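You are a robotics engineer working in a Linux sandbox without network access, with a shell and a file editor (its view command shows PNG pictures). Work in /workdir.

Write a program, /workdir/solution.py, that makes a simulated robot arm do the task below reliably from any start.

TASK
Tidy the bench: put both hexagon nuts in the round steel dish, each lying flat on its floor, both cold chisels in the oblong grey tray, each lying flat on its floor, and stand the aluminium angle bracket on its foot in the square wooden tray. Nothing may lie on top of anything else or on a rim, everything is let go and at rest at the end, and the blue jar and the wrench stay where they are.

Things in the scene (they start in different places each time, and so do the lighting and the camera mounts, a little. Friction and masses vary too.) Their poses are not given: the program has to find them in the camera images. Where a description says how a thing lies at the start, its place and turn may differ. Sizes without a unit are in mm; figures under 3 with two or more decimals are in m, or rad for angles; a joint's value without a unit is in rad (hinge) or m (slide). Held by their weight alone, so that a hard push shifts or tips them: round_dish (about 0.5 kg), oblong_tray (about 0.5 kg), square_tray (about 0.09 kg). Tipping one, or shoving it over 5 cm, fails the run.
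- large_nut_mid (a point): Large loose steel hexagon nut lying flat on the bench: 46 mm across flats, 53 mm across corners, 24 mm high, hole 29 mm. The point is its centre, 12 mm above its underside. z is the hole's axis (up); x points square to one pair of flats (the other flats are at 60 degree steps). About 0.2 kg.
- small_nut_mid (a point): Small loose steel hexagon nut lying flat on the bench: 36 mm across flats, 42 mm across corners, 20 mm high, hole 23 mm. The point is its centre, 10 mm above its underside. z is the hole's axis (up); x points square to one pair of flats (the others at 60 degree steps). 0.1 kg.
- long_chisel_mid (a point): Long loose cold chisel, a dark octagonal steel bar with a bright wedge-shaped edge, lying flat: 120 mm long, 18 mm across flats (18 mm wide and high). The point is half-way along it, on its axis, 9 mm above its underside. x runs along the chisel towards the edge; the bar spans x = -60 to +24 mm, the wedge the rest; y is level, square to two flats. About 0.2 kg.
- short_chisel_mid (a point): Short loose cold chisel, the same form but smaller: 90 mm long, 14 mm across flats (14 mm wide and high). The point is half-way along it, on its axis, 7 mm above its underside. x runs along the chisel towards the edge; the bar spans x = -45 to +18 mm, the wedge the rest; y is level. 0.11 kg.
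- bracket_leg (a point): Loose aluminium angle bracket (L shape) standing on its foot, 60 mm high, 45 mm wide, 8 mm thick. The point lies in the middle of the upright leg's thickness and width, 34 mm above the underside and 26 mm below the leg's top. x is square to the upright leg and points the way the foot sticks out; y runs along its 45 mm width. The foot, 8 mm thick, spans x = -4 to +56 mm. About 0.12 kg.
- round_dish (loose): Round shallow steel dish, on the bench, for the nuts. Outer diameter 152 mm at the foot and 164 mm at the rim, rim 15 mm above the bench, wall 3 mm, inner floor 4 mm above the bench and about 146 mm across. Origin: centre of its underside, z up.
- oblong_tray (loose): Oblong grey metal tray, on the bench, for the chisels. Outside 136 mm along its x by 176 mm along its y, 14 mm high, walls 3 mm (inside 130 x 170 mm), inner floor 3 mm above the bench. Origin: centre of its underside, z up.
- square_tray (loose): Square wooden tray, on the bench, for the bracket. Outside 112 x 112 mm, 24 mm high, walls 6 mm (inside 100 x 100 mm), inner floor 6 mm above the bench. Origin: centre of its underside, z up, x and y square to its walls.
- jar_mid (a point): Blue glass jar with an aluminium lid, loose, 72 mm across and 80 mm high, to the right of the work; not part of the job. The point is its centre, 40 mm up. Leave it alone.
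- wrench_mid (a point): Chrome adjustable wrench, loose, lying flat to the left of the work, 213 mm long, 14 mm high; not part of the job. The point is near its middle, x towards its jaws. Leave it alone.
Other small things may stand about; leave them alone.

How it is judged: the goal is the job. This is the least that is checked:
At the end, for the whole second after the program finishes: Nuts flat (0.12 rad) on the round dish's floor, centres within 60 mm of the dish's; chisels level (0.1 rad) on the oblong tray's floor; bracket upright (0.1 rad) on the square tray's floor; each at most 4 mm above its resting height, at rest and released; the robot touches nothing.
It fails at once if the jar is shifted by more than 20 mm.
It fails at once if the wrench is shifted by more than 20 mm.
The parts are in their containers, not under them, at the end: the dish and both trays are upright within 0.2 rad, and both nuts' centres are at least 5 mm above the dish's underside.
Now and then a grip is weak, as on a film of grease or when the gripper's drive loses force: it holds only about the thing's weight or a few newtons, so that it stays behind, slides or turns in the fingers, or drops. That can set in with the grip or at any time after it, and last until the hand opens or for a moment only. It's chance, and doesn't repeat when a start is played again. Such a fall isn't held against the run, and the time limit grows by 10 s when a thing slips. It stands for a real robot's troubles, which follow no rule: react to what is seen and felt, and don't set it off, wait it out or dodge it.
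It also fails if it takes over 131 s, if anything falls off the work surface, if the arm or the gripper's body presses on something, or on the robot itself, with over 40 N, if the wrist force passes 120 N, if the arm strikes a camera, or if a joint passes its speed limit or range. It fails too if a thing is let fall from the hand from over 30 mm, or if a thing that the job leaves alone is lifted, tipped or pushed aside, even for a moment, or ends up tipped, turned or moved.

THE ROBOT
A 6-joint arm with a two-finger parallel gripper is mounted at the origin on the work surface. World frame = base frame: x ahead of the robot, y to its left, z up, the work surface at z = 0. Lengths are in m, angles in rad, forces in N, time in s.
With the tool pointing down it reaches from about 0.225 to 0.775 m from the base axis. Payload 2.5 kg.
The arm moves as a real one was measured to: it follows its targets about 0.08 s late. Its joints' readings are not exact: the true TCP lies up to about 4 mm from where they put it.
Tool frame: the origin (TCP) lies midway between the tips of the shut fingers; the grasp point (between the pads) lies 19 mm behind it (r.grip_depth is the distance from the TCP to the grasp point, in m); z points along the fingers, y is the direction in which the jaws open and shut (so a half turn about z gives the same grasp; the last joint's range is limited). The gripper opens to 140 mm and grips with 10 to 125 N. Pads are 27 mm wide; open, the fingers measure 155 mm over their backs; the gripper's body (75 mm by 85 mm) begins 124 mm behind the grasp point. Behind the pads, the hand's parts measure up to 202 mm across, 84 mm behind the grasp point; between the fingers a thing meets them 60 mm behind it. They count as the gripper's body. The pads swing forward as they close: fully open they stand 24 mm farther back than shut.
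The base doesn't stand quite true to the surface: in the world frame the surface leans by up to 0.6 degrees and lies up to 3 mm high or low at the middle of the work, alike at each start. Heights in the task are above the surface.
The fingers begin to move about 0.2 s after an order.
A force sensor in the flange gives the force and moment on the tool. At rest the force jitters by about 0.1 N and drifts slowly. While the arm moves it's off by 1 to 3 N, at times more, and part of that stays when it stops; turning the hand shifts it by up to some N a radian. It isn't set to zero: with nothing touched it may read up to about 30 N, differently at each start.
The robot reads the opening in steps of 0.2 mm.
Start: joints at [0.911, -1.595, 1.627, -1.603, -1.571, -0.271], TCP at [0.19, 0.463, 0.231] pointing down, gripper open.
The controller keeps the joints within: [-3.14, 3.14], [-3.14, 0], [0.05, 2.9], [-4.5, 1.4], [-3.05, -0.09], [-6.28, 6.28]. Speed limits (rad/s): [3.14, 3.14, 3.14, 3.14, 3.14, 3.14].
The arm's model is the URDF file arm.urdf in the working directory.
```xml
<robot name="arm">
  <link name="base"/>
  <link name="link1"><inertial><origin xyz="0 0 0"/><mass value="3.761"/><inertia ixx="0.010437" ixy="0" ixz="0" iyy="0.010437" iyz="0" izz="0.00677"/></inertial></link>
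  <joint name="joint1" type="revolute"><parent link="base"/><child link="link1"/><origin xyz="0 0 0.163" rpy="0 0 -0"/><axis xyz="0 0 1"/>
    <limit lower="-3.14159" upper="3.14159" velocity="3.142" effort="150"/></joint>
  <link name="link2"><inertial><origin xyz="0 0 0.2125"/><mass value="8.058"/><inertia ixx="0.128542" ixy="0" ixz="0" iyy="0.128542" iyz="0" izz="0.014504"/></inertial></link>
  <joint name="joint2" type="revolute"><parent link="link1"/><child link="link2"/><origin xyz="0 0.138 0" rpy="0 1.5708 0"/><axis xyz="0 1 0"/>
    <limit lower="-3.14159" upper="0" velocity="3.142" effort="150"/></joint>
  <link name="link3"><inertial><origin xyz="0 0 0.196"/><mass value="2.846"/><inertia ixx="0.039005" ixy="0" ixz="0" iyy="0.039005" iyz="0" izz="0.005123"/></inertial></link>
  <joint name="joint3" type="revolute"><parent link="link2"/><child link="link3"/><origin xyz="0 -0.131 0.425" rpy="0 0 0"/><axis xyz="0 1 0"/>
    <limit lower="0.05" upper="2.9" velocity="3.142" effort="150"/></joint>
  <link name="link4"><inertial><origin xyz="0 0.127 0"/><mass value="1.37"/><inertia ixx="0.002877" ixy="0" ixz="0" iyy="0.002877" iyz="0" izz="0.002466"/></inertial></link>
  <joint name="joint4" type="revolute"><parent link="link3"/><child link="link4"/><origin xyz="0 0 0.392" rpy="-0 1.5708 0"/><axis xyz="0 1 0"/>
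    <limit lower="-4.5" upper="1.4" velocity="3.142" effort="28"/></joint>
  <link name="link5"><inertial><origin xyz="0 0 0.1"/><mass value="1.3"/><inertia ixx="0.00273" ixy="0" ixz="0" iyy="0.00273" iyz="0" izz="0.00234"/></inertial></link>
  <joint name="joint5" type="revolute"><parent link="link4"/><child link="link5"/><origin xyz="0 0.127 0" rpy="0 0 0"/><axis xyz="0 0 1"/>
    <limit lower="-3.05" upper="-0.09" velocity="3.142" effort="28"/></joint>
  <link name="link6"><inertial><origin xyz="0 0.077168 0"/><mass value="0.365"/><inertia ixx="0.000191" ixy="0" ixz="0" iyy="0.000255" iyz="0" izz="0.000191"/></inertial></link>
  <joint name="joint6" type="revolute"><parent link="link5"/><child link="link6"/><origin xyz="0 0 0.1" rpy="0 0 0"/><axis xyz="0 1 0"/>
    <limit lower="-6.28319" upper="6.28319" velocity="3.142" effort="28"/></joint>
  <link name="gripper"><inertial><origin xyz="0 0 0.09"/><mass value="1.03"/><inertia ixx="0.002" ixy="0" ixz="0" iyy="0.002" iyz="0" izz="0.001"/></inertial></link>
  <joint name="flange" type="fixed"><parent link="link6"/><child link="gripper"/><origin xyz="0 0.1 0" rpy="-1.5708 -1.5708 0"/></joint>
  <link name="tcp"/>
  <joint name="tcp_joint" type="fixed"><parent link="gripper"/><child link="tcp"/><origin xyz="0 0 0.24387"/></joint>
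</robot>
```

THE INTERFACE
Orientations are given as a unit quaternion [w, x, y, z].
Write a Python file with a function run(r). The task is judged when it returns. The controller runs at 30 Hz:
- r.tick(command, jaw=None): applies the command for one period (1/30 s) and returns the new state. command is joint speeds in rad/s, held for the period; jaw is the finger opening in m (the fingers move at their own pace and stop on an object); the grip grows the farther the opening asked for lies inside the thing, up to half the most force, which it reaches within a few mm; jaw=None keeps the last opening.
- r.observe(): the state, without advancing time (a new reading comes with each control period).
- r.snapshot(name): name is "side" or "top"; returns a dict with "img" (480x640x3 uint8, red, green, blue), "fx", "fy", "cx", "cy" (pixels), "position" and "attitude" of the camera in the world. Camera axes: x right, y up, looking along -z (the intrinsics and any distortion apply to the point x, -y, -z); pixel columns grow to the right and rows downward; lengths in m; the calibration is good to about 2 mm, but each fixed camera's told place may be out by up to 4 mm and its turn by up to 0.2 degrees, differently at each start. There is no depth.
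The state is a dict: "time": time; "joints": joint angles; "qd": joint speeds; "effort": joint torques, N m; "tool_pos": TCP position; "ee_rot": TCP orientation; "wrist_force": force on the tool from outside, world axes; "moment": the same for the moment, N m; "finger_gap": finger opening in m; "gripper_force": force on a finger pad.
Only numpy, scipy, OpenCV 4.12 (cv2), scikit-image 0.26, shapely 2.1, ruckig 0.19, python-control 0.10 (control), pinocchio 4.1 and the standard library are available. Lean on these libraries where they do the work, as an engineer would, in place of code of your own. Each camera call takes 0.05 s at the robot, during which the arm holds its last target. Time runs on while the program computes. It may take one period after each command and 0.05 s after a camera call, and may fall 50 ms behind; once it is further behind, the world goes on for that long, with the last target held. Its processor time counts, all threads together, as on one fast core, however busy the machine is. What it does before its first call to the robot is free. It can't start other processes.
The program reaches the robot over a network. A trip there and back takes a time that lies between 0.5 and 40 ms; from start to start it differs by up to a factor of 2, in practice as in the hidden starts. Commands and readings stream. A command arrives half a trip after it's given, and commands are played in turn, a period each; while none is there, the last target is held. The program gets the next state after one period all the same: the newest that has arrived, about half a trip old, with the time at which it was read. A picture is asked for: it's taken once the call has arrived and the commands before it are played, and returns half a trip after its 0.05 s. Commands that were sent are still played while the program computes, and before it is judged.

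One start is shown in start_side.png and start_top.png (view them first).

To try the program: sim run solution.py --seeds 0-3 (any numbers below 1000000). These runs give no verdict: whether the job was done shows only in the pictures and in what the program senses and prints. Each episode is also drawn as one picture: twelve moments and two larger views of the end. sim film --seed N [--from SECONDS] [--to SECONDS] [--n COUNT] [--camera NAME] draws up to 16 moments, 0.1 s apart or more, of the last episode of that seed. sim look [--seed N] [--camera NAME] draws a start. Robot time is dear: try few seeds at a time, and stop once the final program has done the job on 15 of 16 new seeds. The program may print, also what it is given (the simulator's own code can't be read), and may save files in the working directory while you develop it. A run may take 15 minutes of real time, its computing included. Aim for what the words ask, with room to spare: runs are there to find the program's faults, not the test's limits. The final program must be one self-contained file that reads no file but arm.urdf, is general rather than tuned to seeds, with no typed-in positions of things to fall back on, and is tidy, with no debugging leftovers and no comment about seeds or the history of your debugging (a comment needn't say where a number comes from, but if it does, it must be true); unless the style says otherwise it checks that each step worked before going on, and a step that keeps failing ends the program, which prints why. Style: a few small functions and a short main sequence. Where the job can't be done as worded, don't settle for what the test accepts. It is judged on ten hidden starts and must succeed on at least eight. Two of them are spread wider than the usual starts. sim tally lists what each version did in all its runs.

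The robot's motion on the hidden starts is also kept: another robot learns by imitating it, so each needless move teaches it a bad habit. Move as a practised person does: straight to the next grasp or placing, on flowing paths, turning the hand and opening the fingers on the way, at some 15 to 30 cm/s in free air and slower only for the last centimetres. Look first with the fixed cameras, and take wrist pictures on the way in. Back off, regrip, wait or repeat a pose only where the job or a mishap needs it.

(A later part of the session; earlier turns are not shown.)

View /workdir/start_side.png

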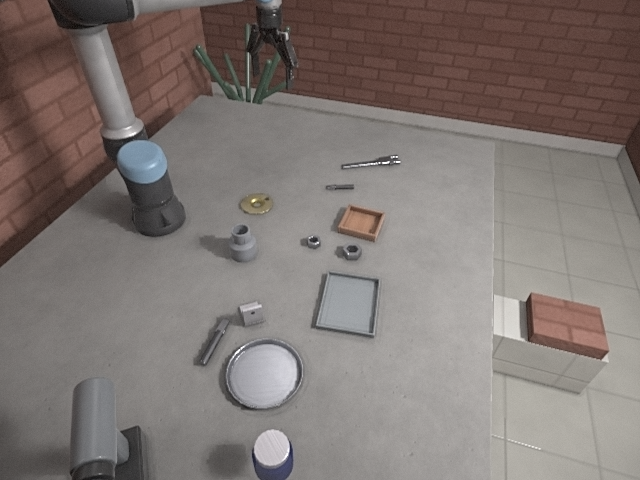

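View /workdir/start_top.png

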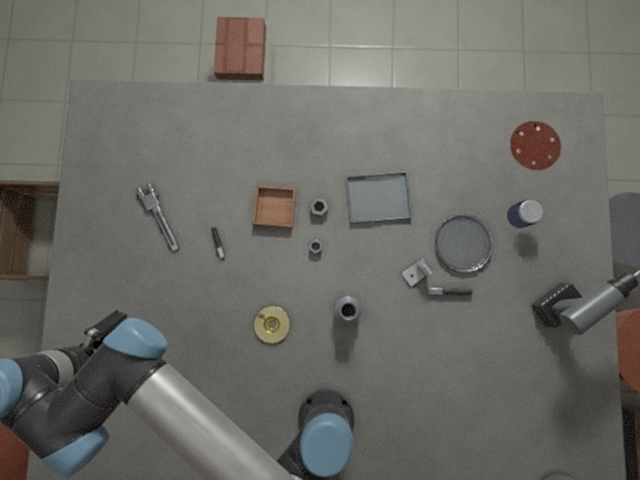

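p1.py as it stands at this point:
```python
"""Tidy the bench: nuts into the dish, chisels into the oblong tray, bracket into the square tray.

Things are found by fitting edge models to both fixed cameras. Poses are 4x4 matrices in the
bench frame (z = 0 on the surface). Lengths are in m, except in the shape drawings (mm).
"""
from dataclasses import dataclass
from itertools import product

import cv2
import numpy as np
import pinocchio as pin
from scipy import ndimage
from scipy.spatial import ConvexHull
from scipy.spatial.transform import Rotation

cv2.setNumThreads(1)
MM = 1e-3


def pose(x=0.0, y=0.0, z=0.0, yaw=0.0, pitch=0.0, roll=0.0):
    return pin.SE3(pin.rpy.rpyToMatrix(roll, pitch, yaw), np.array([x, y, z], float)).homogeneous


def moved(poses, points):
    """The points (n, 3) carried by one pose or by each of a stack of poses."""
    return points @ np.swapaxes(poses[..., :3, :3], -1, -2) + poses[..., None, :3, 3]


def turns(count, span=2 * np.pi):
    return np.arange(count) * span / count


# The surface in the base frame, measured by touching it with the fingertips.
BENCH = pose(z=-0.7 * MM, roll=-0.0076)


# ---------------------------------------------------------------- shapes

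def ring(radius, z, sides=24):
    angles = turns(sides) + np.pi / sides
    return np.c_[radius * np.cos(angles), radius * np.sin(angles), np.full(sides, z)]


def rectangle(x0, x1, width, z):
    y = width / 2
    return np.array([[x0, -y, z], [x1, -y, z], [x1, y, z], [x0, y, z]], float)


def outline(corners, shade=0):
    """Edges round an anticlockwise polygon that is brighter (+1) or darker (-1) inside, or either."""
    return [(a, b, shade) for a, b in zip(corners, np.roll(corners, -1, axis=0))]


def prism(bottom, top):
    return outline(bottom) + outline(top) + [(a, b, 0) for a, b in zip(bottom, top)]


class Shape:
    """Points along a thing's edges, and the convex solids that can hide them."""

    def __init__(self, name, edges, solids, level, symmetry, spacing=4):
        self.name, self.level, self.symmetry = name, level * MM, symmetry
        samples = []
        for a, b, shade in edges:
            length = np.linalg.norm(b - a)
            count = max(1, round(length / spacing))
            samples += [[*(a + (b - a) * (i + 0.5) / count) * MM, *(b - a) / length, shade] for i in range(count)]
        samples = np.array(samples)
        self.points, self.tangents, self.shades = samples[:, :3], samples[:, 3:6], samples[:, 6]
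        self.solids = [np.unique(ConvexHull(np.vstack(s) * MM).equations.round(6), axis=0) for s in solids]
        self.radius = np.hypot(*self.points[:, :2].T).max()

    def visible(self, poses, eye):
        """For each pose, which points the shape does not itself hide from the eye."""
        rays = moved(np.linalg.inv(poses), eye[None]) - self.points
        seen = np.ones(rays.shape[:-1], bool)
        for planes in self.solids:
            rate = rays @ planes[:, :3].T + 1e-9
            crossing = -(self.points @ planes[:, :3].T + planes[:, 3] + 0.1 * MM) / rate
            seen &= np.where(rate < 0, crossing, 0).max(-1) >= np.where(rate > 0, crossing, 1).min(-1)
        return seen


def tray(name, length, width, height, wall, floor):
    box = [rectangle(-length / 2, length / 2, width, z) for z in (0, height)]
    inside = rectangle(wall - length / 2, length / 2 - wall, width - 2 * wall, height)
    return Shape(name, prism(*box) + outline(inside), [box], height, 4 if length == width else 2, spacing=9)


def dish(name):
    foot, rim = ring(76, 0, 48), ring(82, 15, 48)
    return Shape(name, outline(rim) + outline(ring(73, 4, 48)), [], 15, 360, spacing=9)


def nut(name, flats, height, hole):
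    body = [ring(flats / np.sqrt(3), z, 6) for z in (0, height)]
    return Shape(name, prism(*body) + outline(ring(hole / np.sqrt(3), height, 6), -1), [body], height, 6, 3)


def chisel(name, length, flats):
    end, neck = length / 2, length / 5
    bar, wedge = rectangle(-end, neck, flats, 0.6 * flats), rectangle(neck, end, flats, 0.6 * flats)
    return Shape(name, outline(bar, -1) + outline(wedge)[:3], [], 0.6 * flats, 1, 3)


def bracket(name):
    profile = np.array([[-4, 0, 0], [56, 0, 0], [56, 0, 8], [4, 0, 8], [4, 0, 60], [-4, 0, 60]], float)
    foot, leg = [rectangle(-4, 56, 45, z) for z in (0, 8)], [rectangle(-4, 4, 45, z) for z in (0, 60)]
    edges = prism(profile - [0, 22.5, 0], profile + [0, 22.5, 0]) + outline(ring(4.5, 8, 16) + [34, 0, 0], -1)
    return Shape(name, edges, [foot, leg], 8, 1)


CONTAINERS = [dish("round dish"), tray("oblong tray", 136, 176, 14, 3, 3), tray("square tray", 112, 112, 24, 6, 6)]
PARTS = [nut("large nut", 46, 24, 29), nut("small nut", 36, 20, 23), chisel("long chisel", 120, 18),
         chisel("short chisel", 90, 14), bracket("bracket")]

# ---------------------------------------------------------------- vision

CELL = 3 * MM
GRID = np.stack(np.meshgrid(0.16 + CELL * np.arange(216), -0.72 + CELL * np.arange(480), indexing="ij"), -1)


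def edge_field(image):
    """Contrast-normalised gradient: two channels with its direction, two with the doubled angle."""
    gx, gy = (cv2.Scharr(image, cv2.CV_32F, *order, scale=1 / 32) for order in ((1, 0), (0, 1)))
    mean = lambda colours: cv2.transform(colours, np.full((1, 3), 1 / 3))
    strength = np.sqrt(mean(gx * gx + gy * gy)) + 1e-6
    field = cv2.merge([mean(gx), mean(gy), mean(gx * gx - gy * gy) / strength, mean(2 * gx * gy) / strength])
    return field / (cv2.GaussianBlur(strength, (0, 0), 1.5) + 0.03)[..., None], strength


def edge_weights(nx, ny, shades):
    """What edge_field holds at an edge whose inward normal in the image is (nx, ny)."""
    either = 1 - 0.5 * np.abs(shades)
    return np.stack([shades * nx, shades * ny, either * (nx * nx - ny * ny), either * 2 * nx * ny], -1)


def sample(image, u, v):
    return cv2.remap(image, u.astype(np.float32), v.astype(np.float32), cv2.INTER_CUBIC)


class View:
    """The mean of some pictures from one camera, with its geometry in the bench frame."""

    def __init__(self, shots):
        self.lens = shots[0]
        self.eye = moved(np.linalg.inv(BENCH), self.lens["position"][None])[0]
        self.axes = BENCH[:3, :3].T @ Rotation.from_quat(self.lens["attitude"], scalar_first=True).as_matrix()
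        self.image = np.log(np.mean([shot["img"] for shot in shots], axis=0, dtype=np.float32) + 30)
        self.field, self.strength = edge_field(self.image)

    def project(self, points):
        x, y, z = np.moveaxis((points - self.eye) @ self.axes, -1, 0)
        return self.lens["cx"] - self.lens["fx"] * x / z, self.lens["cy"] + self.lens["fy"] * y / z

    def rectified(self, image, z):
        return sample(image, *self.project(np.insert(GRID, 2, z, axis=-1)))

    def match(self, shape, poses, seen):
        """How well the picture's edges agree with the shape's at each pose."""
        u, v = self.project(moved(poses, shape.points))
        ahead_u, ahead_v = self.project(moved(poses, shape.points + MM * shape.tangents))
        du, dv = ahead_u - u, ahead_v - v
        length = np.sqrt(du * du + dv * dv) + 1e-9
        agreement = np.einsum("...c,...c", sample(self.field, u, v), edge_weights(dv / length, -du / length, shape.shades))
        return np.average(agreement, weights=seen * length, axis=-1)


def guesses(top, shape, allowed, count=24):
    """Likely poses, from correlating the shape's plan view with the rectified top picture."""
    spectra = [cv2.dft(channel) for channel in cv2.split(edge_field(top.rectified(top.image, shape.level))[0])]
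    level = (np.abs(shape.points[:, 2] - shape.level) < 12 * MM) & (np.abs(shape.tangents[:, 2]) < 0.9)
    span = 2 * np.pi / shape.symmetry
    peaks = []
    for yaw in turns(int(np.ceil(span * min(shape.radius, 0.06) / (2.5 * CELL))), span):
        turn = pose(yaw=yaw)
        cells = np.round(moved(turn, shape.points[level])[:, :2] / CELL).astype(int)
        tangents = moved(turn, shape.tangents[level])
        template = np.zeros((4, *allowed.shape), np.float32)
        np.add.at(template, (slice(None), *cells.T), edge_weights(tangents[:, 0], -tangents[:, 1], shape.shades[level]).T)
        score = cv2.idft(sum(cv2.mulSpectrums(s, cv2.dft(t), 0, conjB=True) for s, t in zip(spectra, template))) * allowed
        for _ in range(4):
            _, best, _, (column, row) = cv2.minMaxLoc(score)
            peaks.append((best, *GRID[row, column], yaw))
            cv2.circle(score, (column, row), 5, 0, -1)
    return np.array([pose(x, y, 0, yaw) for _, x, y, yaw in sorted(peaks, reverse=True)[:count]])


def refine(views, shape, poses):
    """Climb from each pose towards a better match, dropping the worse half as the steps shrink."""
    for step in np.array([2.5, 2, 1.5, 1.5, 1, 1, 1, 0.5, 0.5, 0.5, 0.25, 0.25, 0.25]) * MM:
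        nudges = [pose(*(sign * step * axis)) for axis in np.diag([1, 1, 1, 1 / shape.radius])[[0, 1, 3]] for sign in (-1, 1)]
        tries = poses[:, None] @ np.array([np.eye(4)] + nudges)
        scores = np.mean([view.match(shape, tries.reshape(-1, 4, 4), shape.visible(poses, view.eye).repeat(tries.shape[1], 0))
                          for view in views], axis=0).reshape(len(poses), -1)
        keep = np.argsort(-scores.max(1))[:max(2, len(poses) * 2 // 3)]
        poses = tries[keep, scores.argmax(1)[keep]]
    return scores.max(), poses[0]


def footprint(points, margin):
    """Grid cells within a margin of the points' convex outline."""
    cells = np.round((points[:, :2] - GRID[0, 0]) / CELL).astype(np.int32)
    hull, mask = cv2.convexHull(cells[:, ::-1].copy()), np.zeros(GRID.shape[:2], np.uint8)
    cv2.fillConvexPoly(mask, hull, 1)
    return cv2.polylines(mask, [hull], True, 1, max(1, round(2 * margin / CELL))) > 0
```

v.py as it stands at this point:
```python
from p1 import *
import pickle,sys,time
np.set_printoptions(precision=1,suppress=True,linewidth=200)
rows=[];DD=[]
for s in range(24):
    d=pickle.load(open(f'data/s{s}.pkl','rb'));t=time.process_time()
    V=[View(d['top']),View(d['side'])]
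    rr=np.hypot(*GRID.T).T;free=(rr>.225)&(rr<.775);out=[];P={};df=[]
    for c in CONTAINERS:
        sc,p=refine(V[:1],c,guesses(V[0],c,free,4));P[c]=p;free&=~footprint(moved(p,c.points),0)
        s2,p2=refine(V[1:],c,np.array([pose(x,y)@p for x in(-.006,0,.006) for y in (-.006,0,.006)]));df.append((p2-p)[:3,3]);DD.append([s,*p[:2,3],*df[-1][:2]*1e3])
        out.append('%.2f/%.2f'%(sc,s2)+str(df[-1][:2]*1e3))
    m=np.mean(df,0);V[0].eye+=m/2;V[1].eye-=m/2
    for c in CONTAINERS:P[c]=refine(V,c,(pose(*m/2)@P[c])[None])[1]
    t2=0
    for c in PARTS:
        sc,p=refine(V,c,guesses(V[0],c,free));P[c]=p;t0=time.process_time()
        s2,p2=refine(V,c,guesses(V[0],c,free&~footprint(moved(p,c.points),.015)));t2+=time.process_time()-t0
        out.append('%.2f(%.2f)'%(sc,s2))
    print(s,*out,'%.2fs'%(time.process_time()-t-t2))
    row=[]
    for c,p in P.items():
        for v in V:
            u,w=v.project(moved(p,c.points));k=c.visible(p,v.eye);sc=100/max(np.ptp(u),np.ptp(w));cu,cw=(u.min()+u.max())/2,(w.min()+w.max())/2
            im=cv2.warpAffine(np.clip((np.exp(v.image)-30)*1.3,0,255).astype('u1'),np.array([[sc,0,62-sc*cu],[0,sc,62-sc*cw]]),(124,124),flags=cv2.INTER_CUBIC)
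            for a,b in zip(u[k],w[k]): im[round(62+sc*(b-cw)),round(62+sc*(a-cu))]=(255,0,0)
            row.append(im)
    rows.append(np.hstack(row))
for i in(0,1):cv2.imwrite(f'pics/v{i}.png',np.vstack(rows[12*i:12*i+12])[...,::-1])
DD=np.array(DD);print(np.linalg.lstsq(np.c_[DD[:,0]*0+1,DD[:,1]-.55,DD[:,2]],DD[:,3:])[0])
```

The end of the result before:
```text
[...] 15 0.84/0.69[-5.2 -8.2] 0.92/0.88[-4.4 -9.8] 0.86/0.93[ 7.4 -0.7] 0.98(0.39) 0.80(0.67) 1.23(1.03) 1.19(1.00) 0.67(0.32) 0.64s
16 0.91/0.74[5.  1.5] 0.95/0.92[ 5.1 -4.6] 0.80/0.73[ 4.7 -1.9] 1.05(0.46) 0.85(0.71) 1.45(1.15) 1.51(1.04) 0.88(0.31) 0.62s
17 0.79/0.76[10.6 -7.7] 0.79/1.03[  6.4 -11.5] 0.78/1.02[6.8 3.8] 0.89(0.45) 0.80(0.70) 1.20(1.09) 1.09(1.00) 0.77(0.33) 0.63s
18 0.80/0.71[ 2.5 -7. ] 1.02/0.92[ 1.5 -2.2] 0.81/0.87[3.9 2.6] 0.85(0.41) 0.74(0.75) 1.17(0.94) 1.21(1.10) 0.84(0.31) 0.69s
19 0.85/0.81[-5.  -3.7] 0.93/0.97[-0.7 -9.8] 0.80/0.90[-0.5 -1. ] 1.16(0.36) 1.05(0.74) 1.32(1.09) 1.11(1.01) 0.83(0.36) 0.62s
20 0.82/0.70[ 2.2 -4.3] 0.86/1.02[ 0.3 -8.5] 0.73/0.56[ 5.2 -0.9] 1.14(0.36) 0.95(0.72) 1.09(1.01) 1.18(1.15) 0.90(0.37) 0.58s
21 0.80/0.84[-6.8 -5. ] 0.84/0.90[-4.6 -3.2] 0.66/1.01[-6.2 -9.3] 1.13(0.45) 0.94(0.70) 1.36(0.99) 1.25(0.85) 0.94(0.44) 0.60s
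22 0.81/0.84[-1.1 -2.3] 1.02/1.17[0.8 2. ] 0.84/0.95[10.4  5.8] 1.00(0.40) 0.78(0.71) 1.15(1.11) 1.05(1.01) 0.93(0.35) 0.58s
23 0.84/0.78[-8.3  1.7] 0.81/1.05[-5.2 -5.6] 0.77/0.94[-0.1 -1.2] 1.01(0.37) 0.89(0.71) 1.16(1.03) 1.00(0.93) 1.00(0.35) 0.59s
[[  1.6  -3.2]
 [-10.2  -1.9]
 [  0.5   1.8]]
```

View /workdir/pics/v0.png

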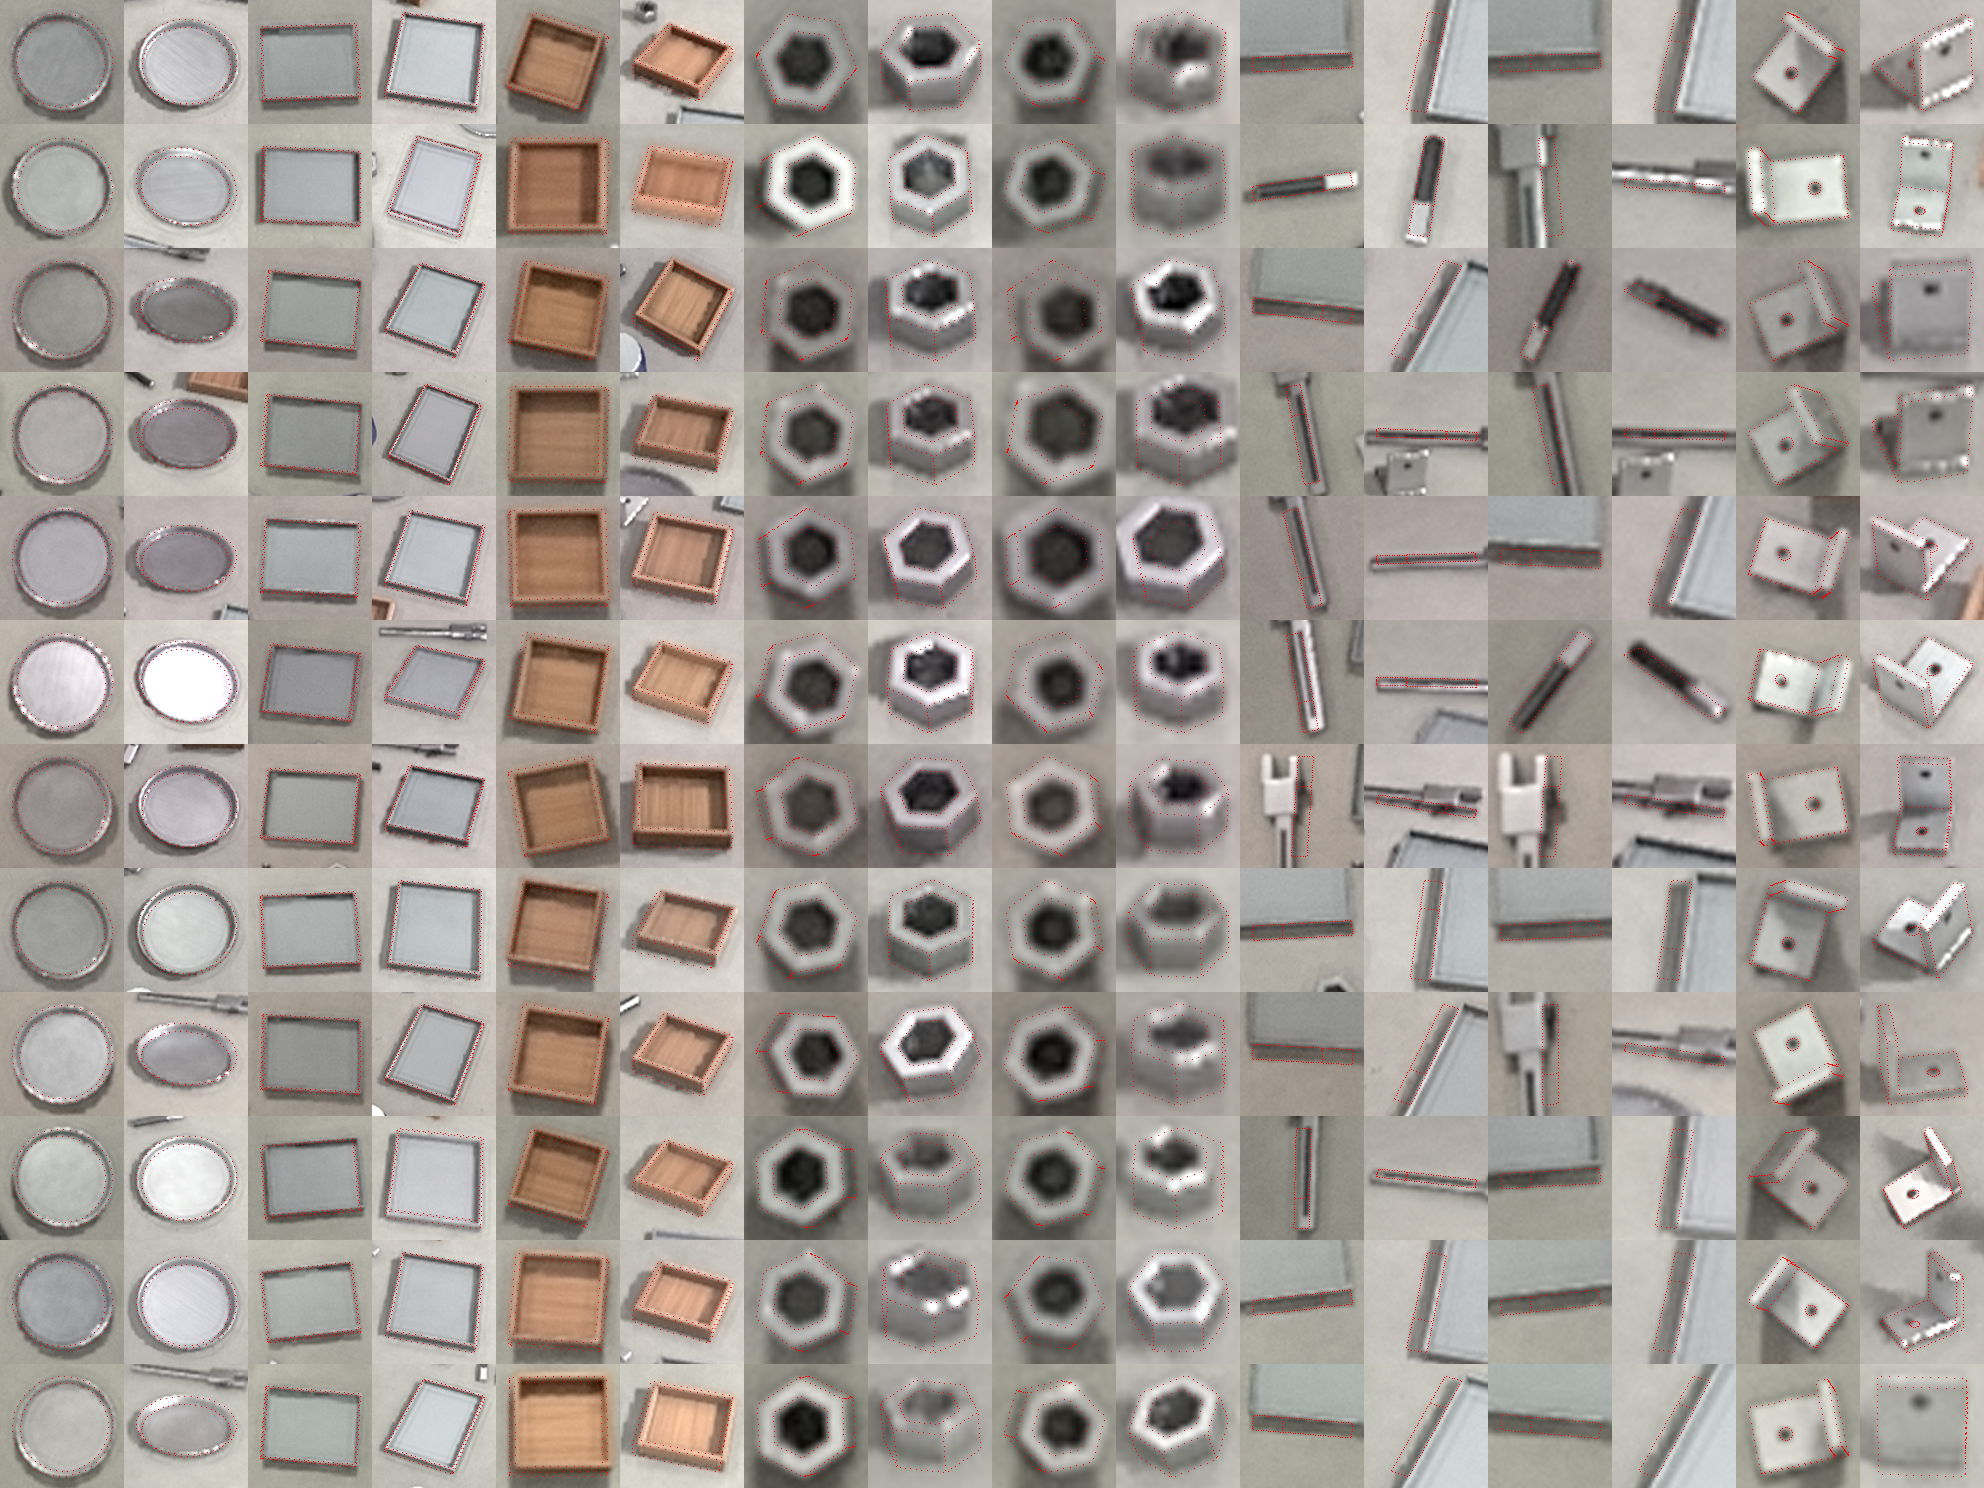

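```bash
cd /workdir; python3 - <<'E'
s=open('p1.py').read()
s=s.replace('''    inside = rectangle(wall - length / 2, length / 2 - wall, width - 2 * wall, height)
    return Shape(name, prism(*box) + outline(inside), [box], height, 4 if length == width else 2, spacing=9)''','''    outer, inner = (rectangle(inset - length / 2, length / 2 - inset, width - 2 * inset, height)
                    for inset in (wall / 2 - 3, wall / 2 + 3))
    return Shape(name, outline(outer, 1) + outline(inner, -1), [], height, 4 if length == width else 2, spacing=7)''')
s=s.replace('''    return Shape(name, outline(bar, -1) + outline(wedge)[:3], [], 0.6 * flats, 1, 3)''','''    ends = outline(bar, -1)[1::2] + outline(wedge)[1:2]
    return Shape(name, outline(bar, -1) + outline(wedge)[:3] + 2 * ends + 2 * ends[:1], [], 0.6 * flats, 1, 3)


def wrench(name):
    handle, groove, head = rectangle(-106, 32, 20, 12), rectangle(-92, 18, 7, 12), rectangle(32, 106, 44, 12)
    return Shape(name, outline(handle) + outline(groove, -1) + outline(head), [], 12, 1, 7)''')
s=s.replace('PARTS = [','WRENCH = wrench("wrench")\nPARTS = [').replace("min(shape.radius, 0.06)","min(shape.radius, 0.08)")
open('p1.py','w').write(s)
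E
cat > v.py <<'E'
from p1 import *
import pickle,sys,time
np.set_printoptions(precision=1,suppress=True,linewidth=200)
rows=[];DD=[]
for s in range(24):
    d=pickle.load(open(f'data/s{s}.pkl','rb'));t=time.process_time()
    V=[View(d['top']),View(d['side'])]
    rr=np.hypot(*GRID.T).T;free=(rr>.225)&(rr<.9);out=[];P={};df=[]
    for c in CONTAINERS+[WRENCH,PARTS[4]]+PARTS[:4]:
        sc,p=refine(V[:1],c,guesses(V[0],c,free));P[c]=p;free&=~footprint(moved(p,c.points),.015)
        s3,_=refine(V[:1],c,guesses(V[0],c,free))
        s2,p2=refine(V[1:],c,np.array([pose(x,y)@p for x in(-.006,0,.006) for y in (-.006,0,.006)]));df.append((p2-p)[:3,3])
        out.append('%.2f(%.2f)'%(sc,s3))
    df=np.array(df);m=np.mean(df[[4,5,6]],0);DD.append(df-m);V[0].eye+=m/2;V[1].eye-=m/2
    for c in P:P[c]=refine(V,c,(pose(*m/2)@P[c])[None])[1]
    print(s,*out,m*1e3)
    row=[]
    for c,p in P.items():
        if c is PARTS[0]:continue
        for v in V:
            u,w=v.project(moved(p,c.points));k=c.visible(p,v.eye);sc=100/max(np.ptp(u),np.ptp(w));cu,cw=(u.min()+u.max())/2,(w.min()+w.max())/2
            im=cv2.warpAffine(np.clip((np.exp(v.image)-30)*1.3,0,255).astype('u1'),np.array([[sc,0,62-sc*cu],[0,sc,62-sc*cw]]),(124,124),flags=cv2.INTER_CUBIC)
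            for a,b in zip(u[k],w[k]): im[round(62+sc*(b-cw)),round(62+sc*(a-cu))]=(255,0,0)
            row.append(im)
    rows.append(np.hstack(row))
for i in(0,1):cv2.imwrite(f'pics/v{i}.png',np.vstack(rows[12*i:12*i+12])[...,::-1])
DD=np.array(DD)[...,:2]*1e3;print(np.c_[DD.mean(0),DD.std(0),abs(DD).max(0)])
E
OMP_NUM_THREADS=1 python3 v.py
```

View /workdir/pics/v0.png

```text
0 0.79(0.40) 0.86(0.58) 1.27(0.63) 0.99(0.62) 1.23(0.52) 1.16(0.86) 0.89(0.84) 1.38(1.02) 1.33(0.95) [-2.6 -6.4  0. ]
1 0.76(0.38) 0.88(0.58) 1.31(0.50) 1.02(0.62) 1.24(0.59) 1.11(0.89) 1.03(0.93) 1.40(0.82) 0.87(0.86) [ 2.  -7.1  0. ]
2 0.78(0.37) 0.90(0.50) 1.22(0.42) 0.99(0.61) 0.92(0.66) 1.05(0.83) 0.90(0.85) 1.21(1.03) 1.19(0.87) [4.  1.2 0. ]
3 0.98(0.40) 0.91(0.42) 0.94(0.45) 1.00(0.68) 0.89(0.53) 1.05(0.82) 0.91(0.80) 1.21(1.00) 1.12(0.93) [4.2 0.1 0. ]
4 0.90(0.32) 0.89(0.50) 1.20(0.46) 0.99(0.64) 1.12(0.54) 0.98(0.84) 0.93(0.85) 1.45(0.94) 0.97(0.87) [ 1.2 -3.7  0. ]
5 0.80(0.42) 0.76(0.55) 1.20(0.50) 1.14(0.62) 1.01(0.55) 1.05(0.87) 0.88(0.88) 1.17(1.10) 1.30(0.90) [ 0.2 -0.3  0. ]
6 0.74(0.40) 0.96(0.52) 1.18(0.51) 1.04(0.59) 1.11(0.79) 1.13(0.80) 1.07(0.77) 1.25(0.88) 1.02(0.83) [0.1 3.3 0. ]
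7 0.87(0.37) 0.84(0.50) 1.10(0.54) 0.97(0.57) 1.00(0.72) 1.04(0.86) 0.88(0.83) 1.13(1.02) 1.24(0.94) [-1.9  1.3  0. ]
8 0.79(0.39) 0.89(0.58) 1.26(0.50) 1.05(0.62) 1.12(0.51) 1.23(0.81) 1.09(0.85) 1.35(1.17) 1.21(1.20) [ 1.7 -3.3  0. ]
9 0.84(0.37) 0.88(0.60) 1.33(0.45) 1.07(0.64) 0.96(0.63) 1.21(0.80) 1.09(0.90) 1.37(0.95) 1.32(1.03) [-6.5 -1.7  0. ]
10 0.68(0.35) 0.84(0.47) 1.21(0.49) 0.92(0.62) 1.14(0.54) 1.12(0.82) 0.83(0.81) 1.21(0.99) 1.24(1.02) [2.4 3.  0. ]
11 0.69(0.37) 0.97(0.65) 1.10(0.63) 1.09(0.64) 1.08(0.53) 1.23(0.86) 1.02(0.94) 1.06(1.02) 1.09(0.92) [ 4. -0.  0.]
12 0.91(0.42) 1.00(0.57) 1.01(0.50) 1.19(0.54) 0.97(0.50) 1.17(0.86) 0.93(0.89) 1.31(1.10) 1.40(1.02) [-1.7 -5.1  0. ]
13 0.86(0.33) 0.75(0.60) 1.29(0.55) 1.04(0.63) 1.11(0.56) 1.29(0.73) 1.07(0.84) 0.97(0.95) 0.95(0.88) [-5.3 -3.5  0. ]
14 0.87(0.38) 0.95(0.50) 1.10(0.51) 1.13(0.65) 0.81(0.57) 1.10(0.76) 1.05(0.87) 1.40(0.91) 1.17(0.92) [-1.1 -8.1  0. ]
15 0.84(0.36) 0.81(0.63) 1.29(0.55) 1.04(0.58) 0.92(0.55) 1.29(0.81) 1.13(0.83) 1.13(0.92) 1.30(0.91) [ 1.1 -1.4  0. ]
16 0.91(0.41) 0.84(0.57) 1.24(0.52) 1.21(0.60) 0.98(0.49) 1.12(0.86) 0.85(0.79) 1.30(0.93) 1.34(0.93) [ 7.3 -2.1  0. ]
17 0.79(0.35) 0.82(0.51) 1.13(0.42) 0.91(0.55) 1.03(0.47) 0.88(0.79) 0.99(0.80) 1.30(1.01) 1.34(0.89) [ 4.9 -2.2  0. ]
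18 0.80(0.39) 1.06(0.52) 1.19(0.54) 1.06(0.59) 1.07(0.49) 1.08(0.83) 0.99(0.80) 1.18(1.14) 1.25(1.04) [0.1 1.5 0. ]
19 0.85(0.35) 0.92(0.55) 1.30(0.60) 1.03(0.60) 1.01(0.54) 1.32(0.78) 0.89(0.87) 1.45(0.95) 1.15(0.94) [-1.3 -5.6  0. ]
20 0.82(0.34) 0.89(0.52) 1.01(0.48) 1.10(0.64) 1.15(0.50) 1.25(0.77) 1.05(0.85) 1.42(0.95) 1.37(1.08) [ 1.2 -2.2  0. ]
21 0.80(0.31) 0.80(0.44) 0.80(0.46) 0.93(0.60) 1.01(0.66) 1.25(0.79) 0.97(0.84) 1.35(0.96) 1.09(0.84) [-6.6 -6.6  0. ]
22 0.81(0.41) 0.98(0.59) 1.29(0.50) 1.05(0.57) 1.10(0.53) 1.28(0.82) 1.02(0.91) 1.29(1.00) 1.01(0.84) [-0.1  2.   0. ]
23 0.84(0.39) 0.75(0.47) 1.14(0.67) 0.98(0.60) 1.17(0.55) 1.09(0.82) 0.99(0.85) 1.30(0.93) 1.29(0.97) [-3.2 -0.5  0. ]
[[-0.2 -1.7  3.4  4.   6.3 10.4]
 [ 0.2 -2.5  2.1  6.5  7.5 11. ]
 [ 0.9  0.3  1.3  1.   2.9  2.4]
 [-2.5  1.5  2.1  2.2  6.6  6. ]
 [ 0.1  0.1  1.   1.9  1.8  5.8]
 [-0.2  0.3  0.9  1.2  2.   3.6]
 [ 0.  -0.4  1.1  2.4  3.5  9.4]
 [-2.4  4.2  3.2  4.1  9.6 11.7]
 [-1.   1.5  2.6  6.1  6.6 17.1]]
```

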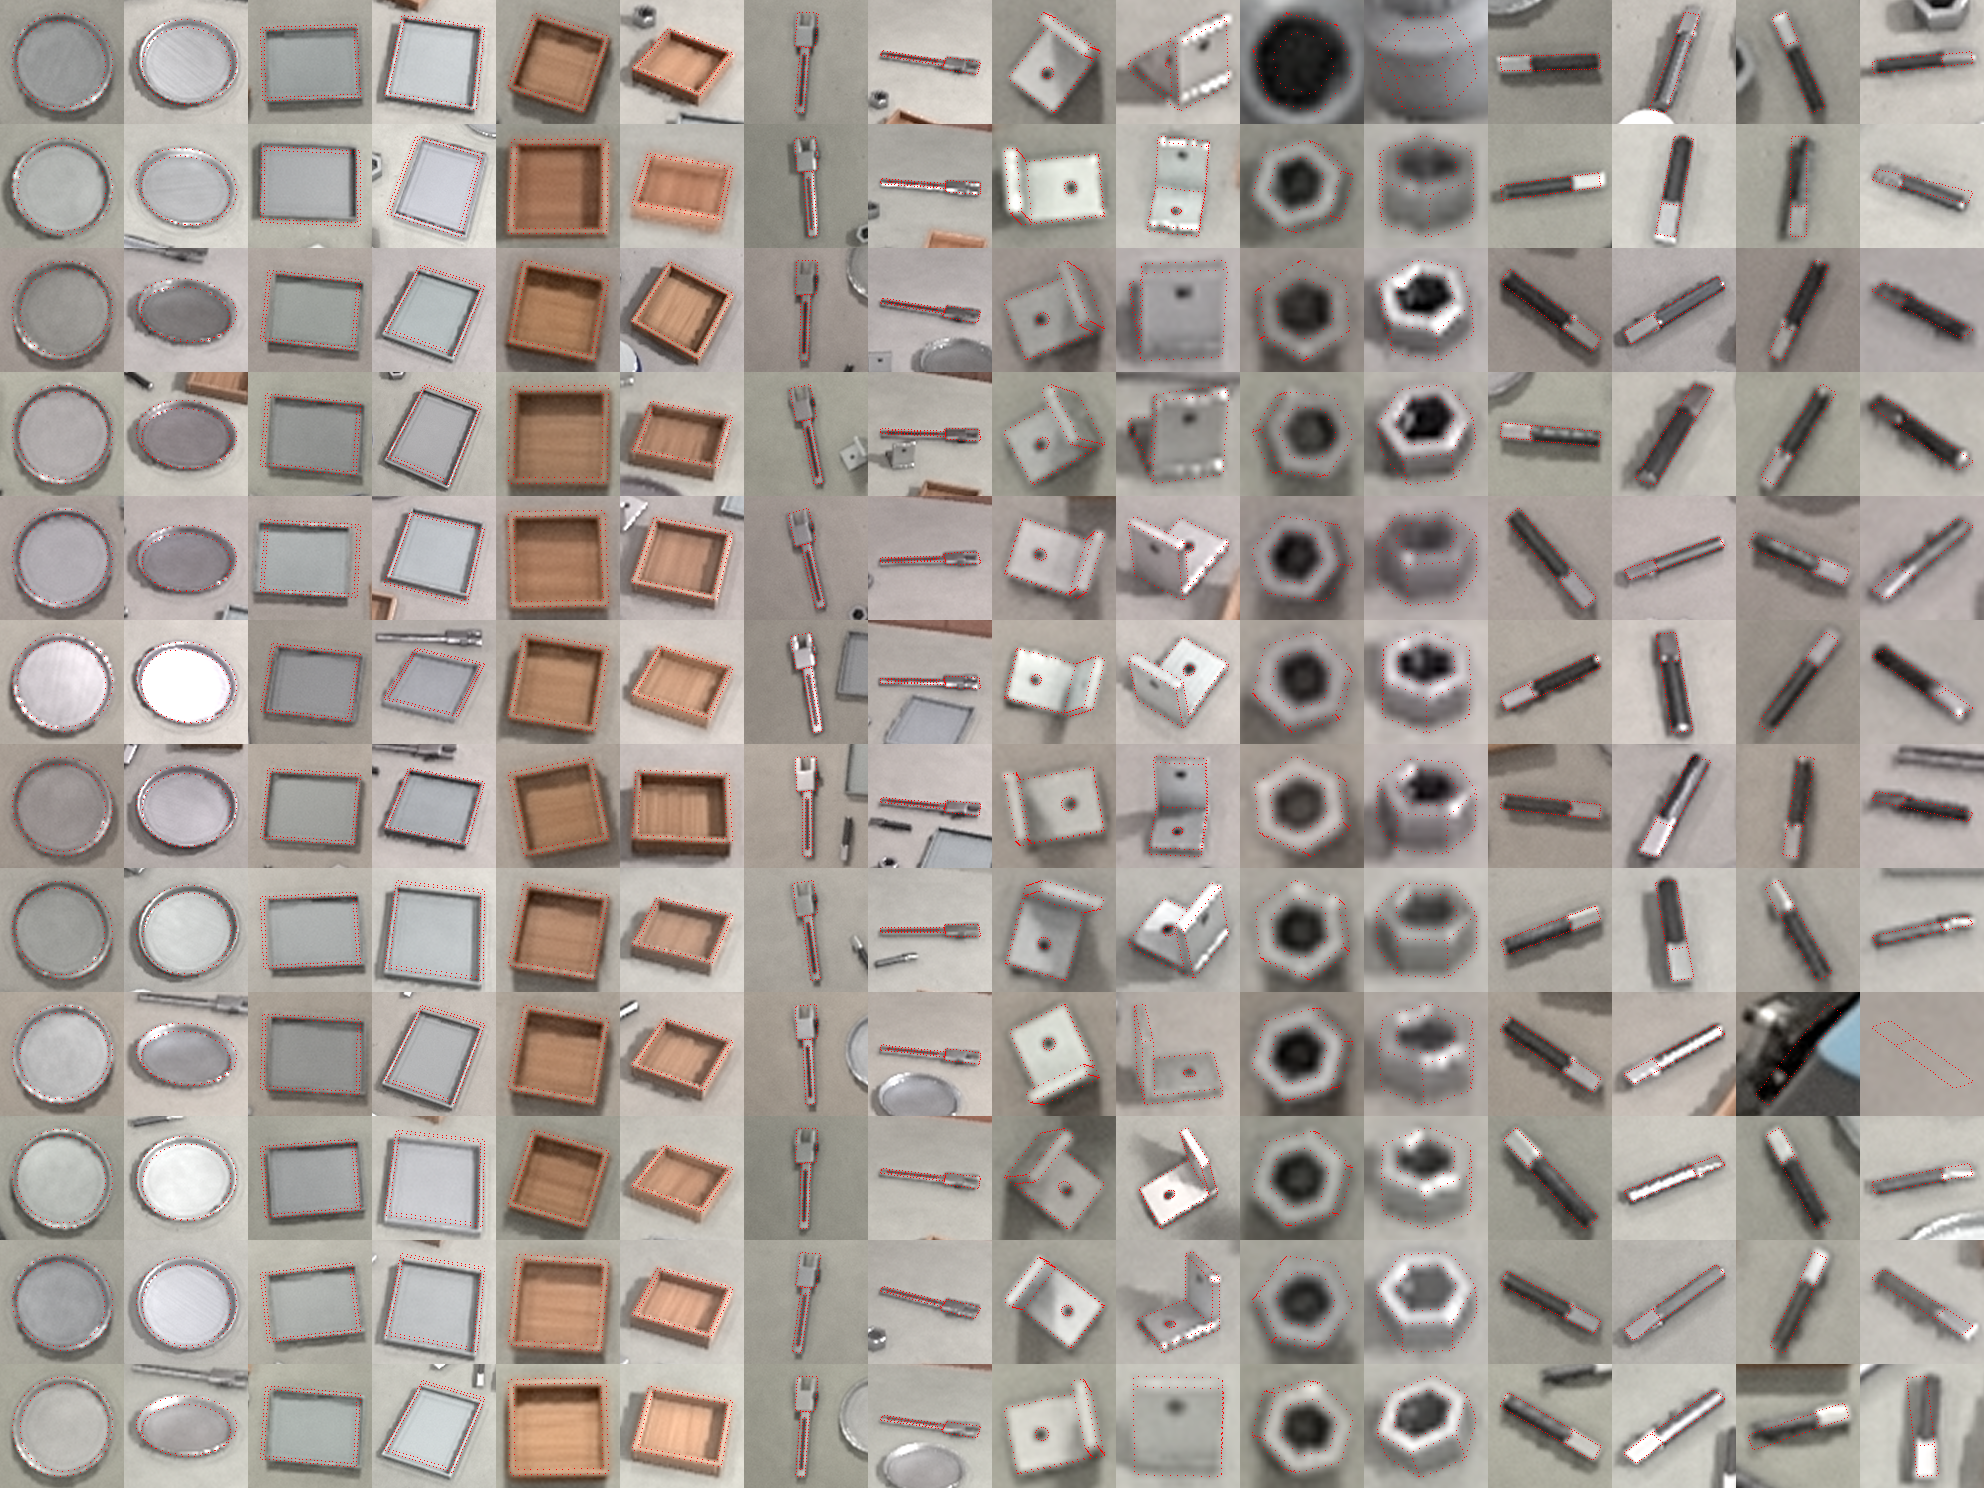

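```bash
cd /workdir; cat > w.py <<'E'
import p1
from p1 import *
import pickle
np.set_printoptions(precision=1,suppress=True,linewidth=200)
S=[]
for s in range(24):
    d=pickle.load(open(f'data/s{s}.pkl','rb'))
    V=[View(d['top']),View(d['side'])]
    rr=np.hypot(*GRID.T).T;free=(rr>.225)&(rr<.9);P={};df=[]
    for c in [CONTAINERS[2],PARTS[4],PARTS[0]]:
        sc,p=refine(V,c,guesses(V[0],c,free));P[c]=p;free&=~footprint(moved(p,c.points),.015)
        a,b=[refine([v],c,p[None])[1] for v in V];df.append((b-a)[:3,3])
    m=np.median(df,0);V[0].eye+=m/2;V[1].eye-=m/2
    for c in CONTAINERS[:2]+[WRENCH]+PARTS[1:4]:
        sc,p=refine(V,c,guesses(V[0],c,free));P[c]=p;free&=~footprint(moved(p,c.points),.015)
    S.append((d,m,P))
def mk(sig,eps,chroma):
    def ef(image):
        g=image.mean(-1,keepdims=True);image=g+chroma*(image-g)
        gx, gy = (cv2.Scharr(image, cv2.CV_32F, *order, scale=1 / 32) for order in ((1, 0), (0, 1)))
        mean = lambda colours: cv2.transform(colours, np.full((1, 3), 1 / 3))
        strength = np.sqrt(mean(gx * gx + gy * gy)) + 1e-6
        field = cv2.merge([mean(gx), mean(gy), mean(gx * gx - gy * gy) / strength, mean(2 * gx * gy) / strength])
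        return field / (cv2.GaussianBlur(strength, (0, 0), sig) + eps)[..., None], strength
    return ef
def R(i,z): return rectangle(i-68,68-i,176-2*i,z)
box=[R(0,0),R(0,14)]
def ch(L,f,kind):
    e,n=L/2,L/5;z=.6*f
    bar,w=rectangle(-e,n,f,z),rectangle(n,e,f,z)
    if kind>=2: w[[0,3],2]=f*.9;w[[1,2],2]=f*.55
    sb={0:-1,1:-1,2:-1,3:-.5,4:0}[kind];sw={0:0,1:1,2:1,3:.5,4:0}[kind]
    B,W=outline(bar,sb),outline(w,sw)
    return Shape('',[B[0],B[2]]+3*[B[3]]+2*[W[0],W[2]]+3*[W[1]]+5*[outline(w,1)[3]],[],z,1,3)
var=[(CONTAINERS[1],n,Shape('',e,so,14,2,7)) for n,e,so in [('box',prism(*box)+outline(R(3,14)),[box]),('rim',outline(R(1.5,14)),[]),('outer',outline(R(0,14)),[]),('ridge',outline(R(-1,14))+outline(R(4,14)),[]),('rb',outline(R(-1,14),.3)+outline(R(4,14),-.3)+outline(R(0,0)),[box])]]
var+=[(CONTAINERS[0],n,Shape('',e,[],14,2,9)) for n,e in [('old',outline(ring(82,15,48))+outline(ring(73,4,48))),('rim',outline(ring(82,15,48))),('ridge',outline(ring(83,15,48),.3)+outline(ring(78,15,48),-.3)),('3',outline(ring(83,15,48))+outline(ring(78,15,48))+outline(ring(73,4,48),.5))]]
var+=[(PARTS[2+i],k,ch(*a,k)) for i,a in enumerate([(120,18),(90,14)]) for k in range(5)]
for par in [(1.5,.03,1),(3,.03,1),(3,.03,3)]:
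    p1.edge_field=mk(*par);print(par);VV=[]
    for d,m,P in S:
        V=[View(d['top']),View(d['side'])];V[0].eye+=m/2;V[1].eye-=m/2;VV.append(V)
    for c,n,sh in var:
        E=[]
        for V,(d,m,P) in zip(VV,S):
            st=np.array([pose(x,y)@P[c] for x in(-.004,0,.004) for y in (-.004,0,.004)])
            a,b=[refine([v],sh,st)[1] for v in V];T=np.linalg.inv(a)@b;E.append([*T[:2,3]*1e3,T[1,0]*57])
        E=np.array(E);print('  ',c.name,n,np.sqrt((E**2).mean(0)),abs(E).max(0))
E
OMP_NUM_THREADS=1 python3 w.py
```

```text
(1.5, 0.03, 1)
   oblong tray box [2.3 4.8 0.5] [7.8 9.4 1.2]
   oblong tray rim [1.1 4.5 0.3] [2.5 8.9 0.7]
   oblong tray outer [1.9 5.1 0.5] [4.6 8.8 1. ]
   oblong tray ridge [2.4 6.8 0.4] [ 5.7 11.   0.9]
   oblong tray rb [1.7 4.8 0.3] [ 6.2 10.   0.6]
   round dish old [3.5 3.9 3. ] [ 8.5 10.4  6.1]
   round dish rim [4.5 6.2 2.3] [ 8.6 11.3  4.7]
   round dish ridge [2.8 2.7 2.4] [ 9.1 10.6  5.8]
   round dish 3 [4.6 2.9 3.1] [11.   7.7  6. ]
   long chisel 0 [3.5 3.  2.3] [ 7.6 10.9  5.2]
   long chisel 1 [5.6 2.3 3.4] [13.2  6.4  7.5]
   long chisel 2 [5.7 2.9 2.5] [14.9 11.4  5.9]
   long chisel 3 [4.6 1.7 2.4] [13.2  5.   6.6]
   long chisel 4 [3.7 2.  2.5] [11.6  5.2  6.6]
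   short chisel 0 [3.3 4.9 3.1] [ 7.7 14.7  7.5]
   short chisel 1 [3.1 3.4 5.2] [ 7.6 11.2 19.1]
   short chisel 2 [2.8 3.4 5.2] [ 6.1  8.7 18.2]
   short chisel 3 [3.2 4.  3.6] [ 6.6 10.9  8.1]
   short chisel 4 [3.2 4.1 3.6] [ 6.3 11.7  9.4]
(3, 0.03, 1)
   oblong tray box [2.6 4.9 0.6] [7.3 9.  1. ]
   oblong tray rim [1.1 4.7 0.3] [2.5 9.2 0.5]
   oblong tray outer [1.9 5.3 0.4] [4.4 9.  1.2]
   oblong tray ridge [2.3 6.7 0.5] [ 5.3 11.   1. ]
   oblong tray rb [2.1 4.8 0.3] [ 6.2 10.   0.8]
   round dish old [3.2 4.8 3.4] [ 9.  10.8  7.8]
   round dish rim [4.2 6.9 2.2] [ 8.2 12.3  5. ]
   round dish ridge [1.9 2.7 2.3] [ 4.9 10.5  4.1]
   round dish 3 [4.5 3.2 3.1] [11.   8.4  6.7]
   long chisel 0 [3.3 3.  2.4] [ 7.6 11.2  5.6]
   long chisel 1 [5.4 2.7 3.7] [12.7  7.4  7.5]
   long chisel 2 [5.6 2.9 2.5] [14.6 11.   5.6]
   long chisel 3 [4.9 1.7 2.4] [13.1  5.1  6.1]
   long chisel 4 [3.8 2.  2.4] [11.9  5.2  6.6]
   short chisel 0 [3.4 5.5 3.1] [ 7.7 15.2  6.9]
   short chisel 1 [3.1 3.8 5.3] [ 7.6 10.9 19.4]
   short chisel 2 [2.8 3.8 5. ] [ 5.9 11.2 17.3]
   short chisel 3 [3.2 4.4 3.8] [ 6.6 11.6  8.5]
   short chisel 4 [3.6 4.  3.5] [ 9.5 11.   9.1]
(3, 0.03, 3)
   oblong tray box [2.5 5.5 0.6] [ 6.7 10.2  1.2]
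   oblong tray rim [1.1 4.8 0.3] [2.5 9.2 0.7]
   oblong tray outer [1.8 5.6 0.5] [4.4 9.2 1.2]
   oblong tray ridge [2.3 6.8 0.5] [ 5.3 11.2  1. ]
   oblong tray rb [1.7 5.2 0.3] [ 6.2 10.2  0.8]
   round dish old [3.4 4.6 3.3] [ 8.9 10.8  7.8]
   round dish rim [4.  6.9 2.6] [ 8.2 12.3  5.6]
   round dish ridge [1.8 2.7 2.2] [ 4.6 10.6  4.1]
   round dish 3 [4.5 3.3 2.9] [10.9  8.4  6.5]
   long chisel 0 [3.3 3.  2.4] [ 7.6 11.2  5.6]
   long chisel 1 [5.4 2.7 3.7] [12.7  7.4  7.5]
   long chisel 2 [5.6 2.9 2.6] [14.6 11.   5.9]
   long chisel 3 [4.9 1.7 2.5] [13.1  5.1  6.1]
   long chisel 4 [3.8 2.  2.4] [11.9  5.2  6.6]
   short chisel 0 [3.4 5.5 3.3] [ 8.  15.2  6.9]
   short chisel 1 [3.1 3.8 5.4] [ 7.6 10.9 19.4]
   short chisel 2 [2.8 3.8 5. ] [ 5.9 11.2 17.3]
   short chisel 3 [3.2 4.4 3.9] [ 6.6 11.6  8.1]
   short chisel 4 [3.6 4.  3.6] [ 9.3 11.   8.8]
```

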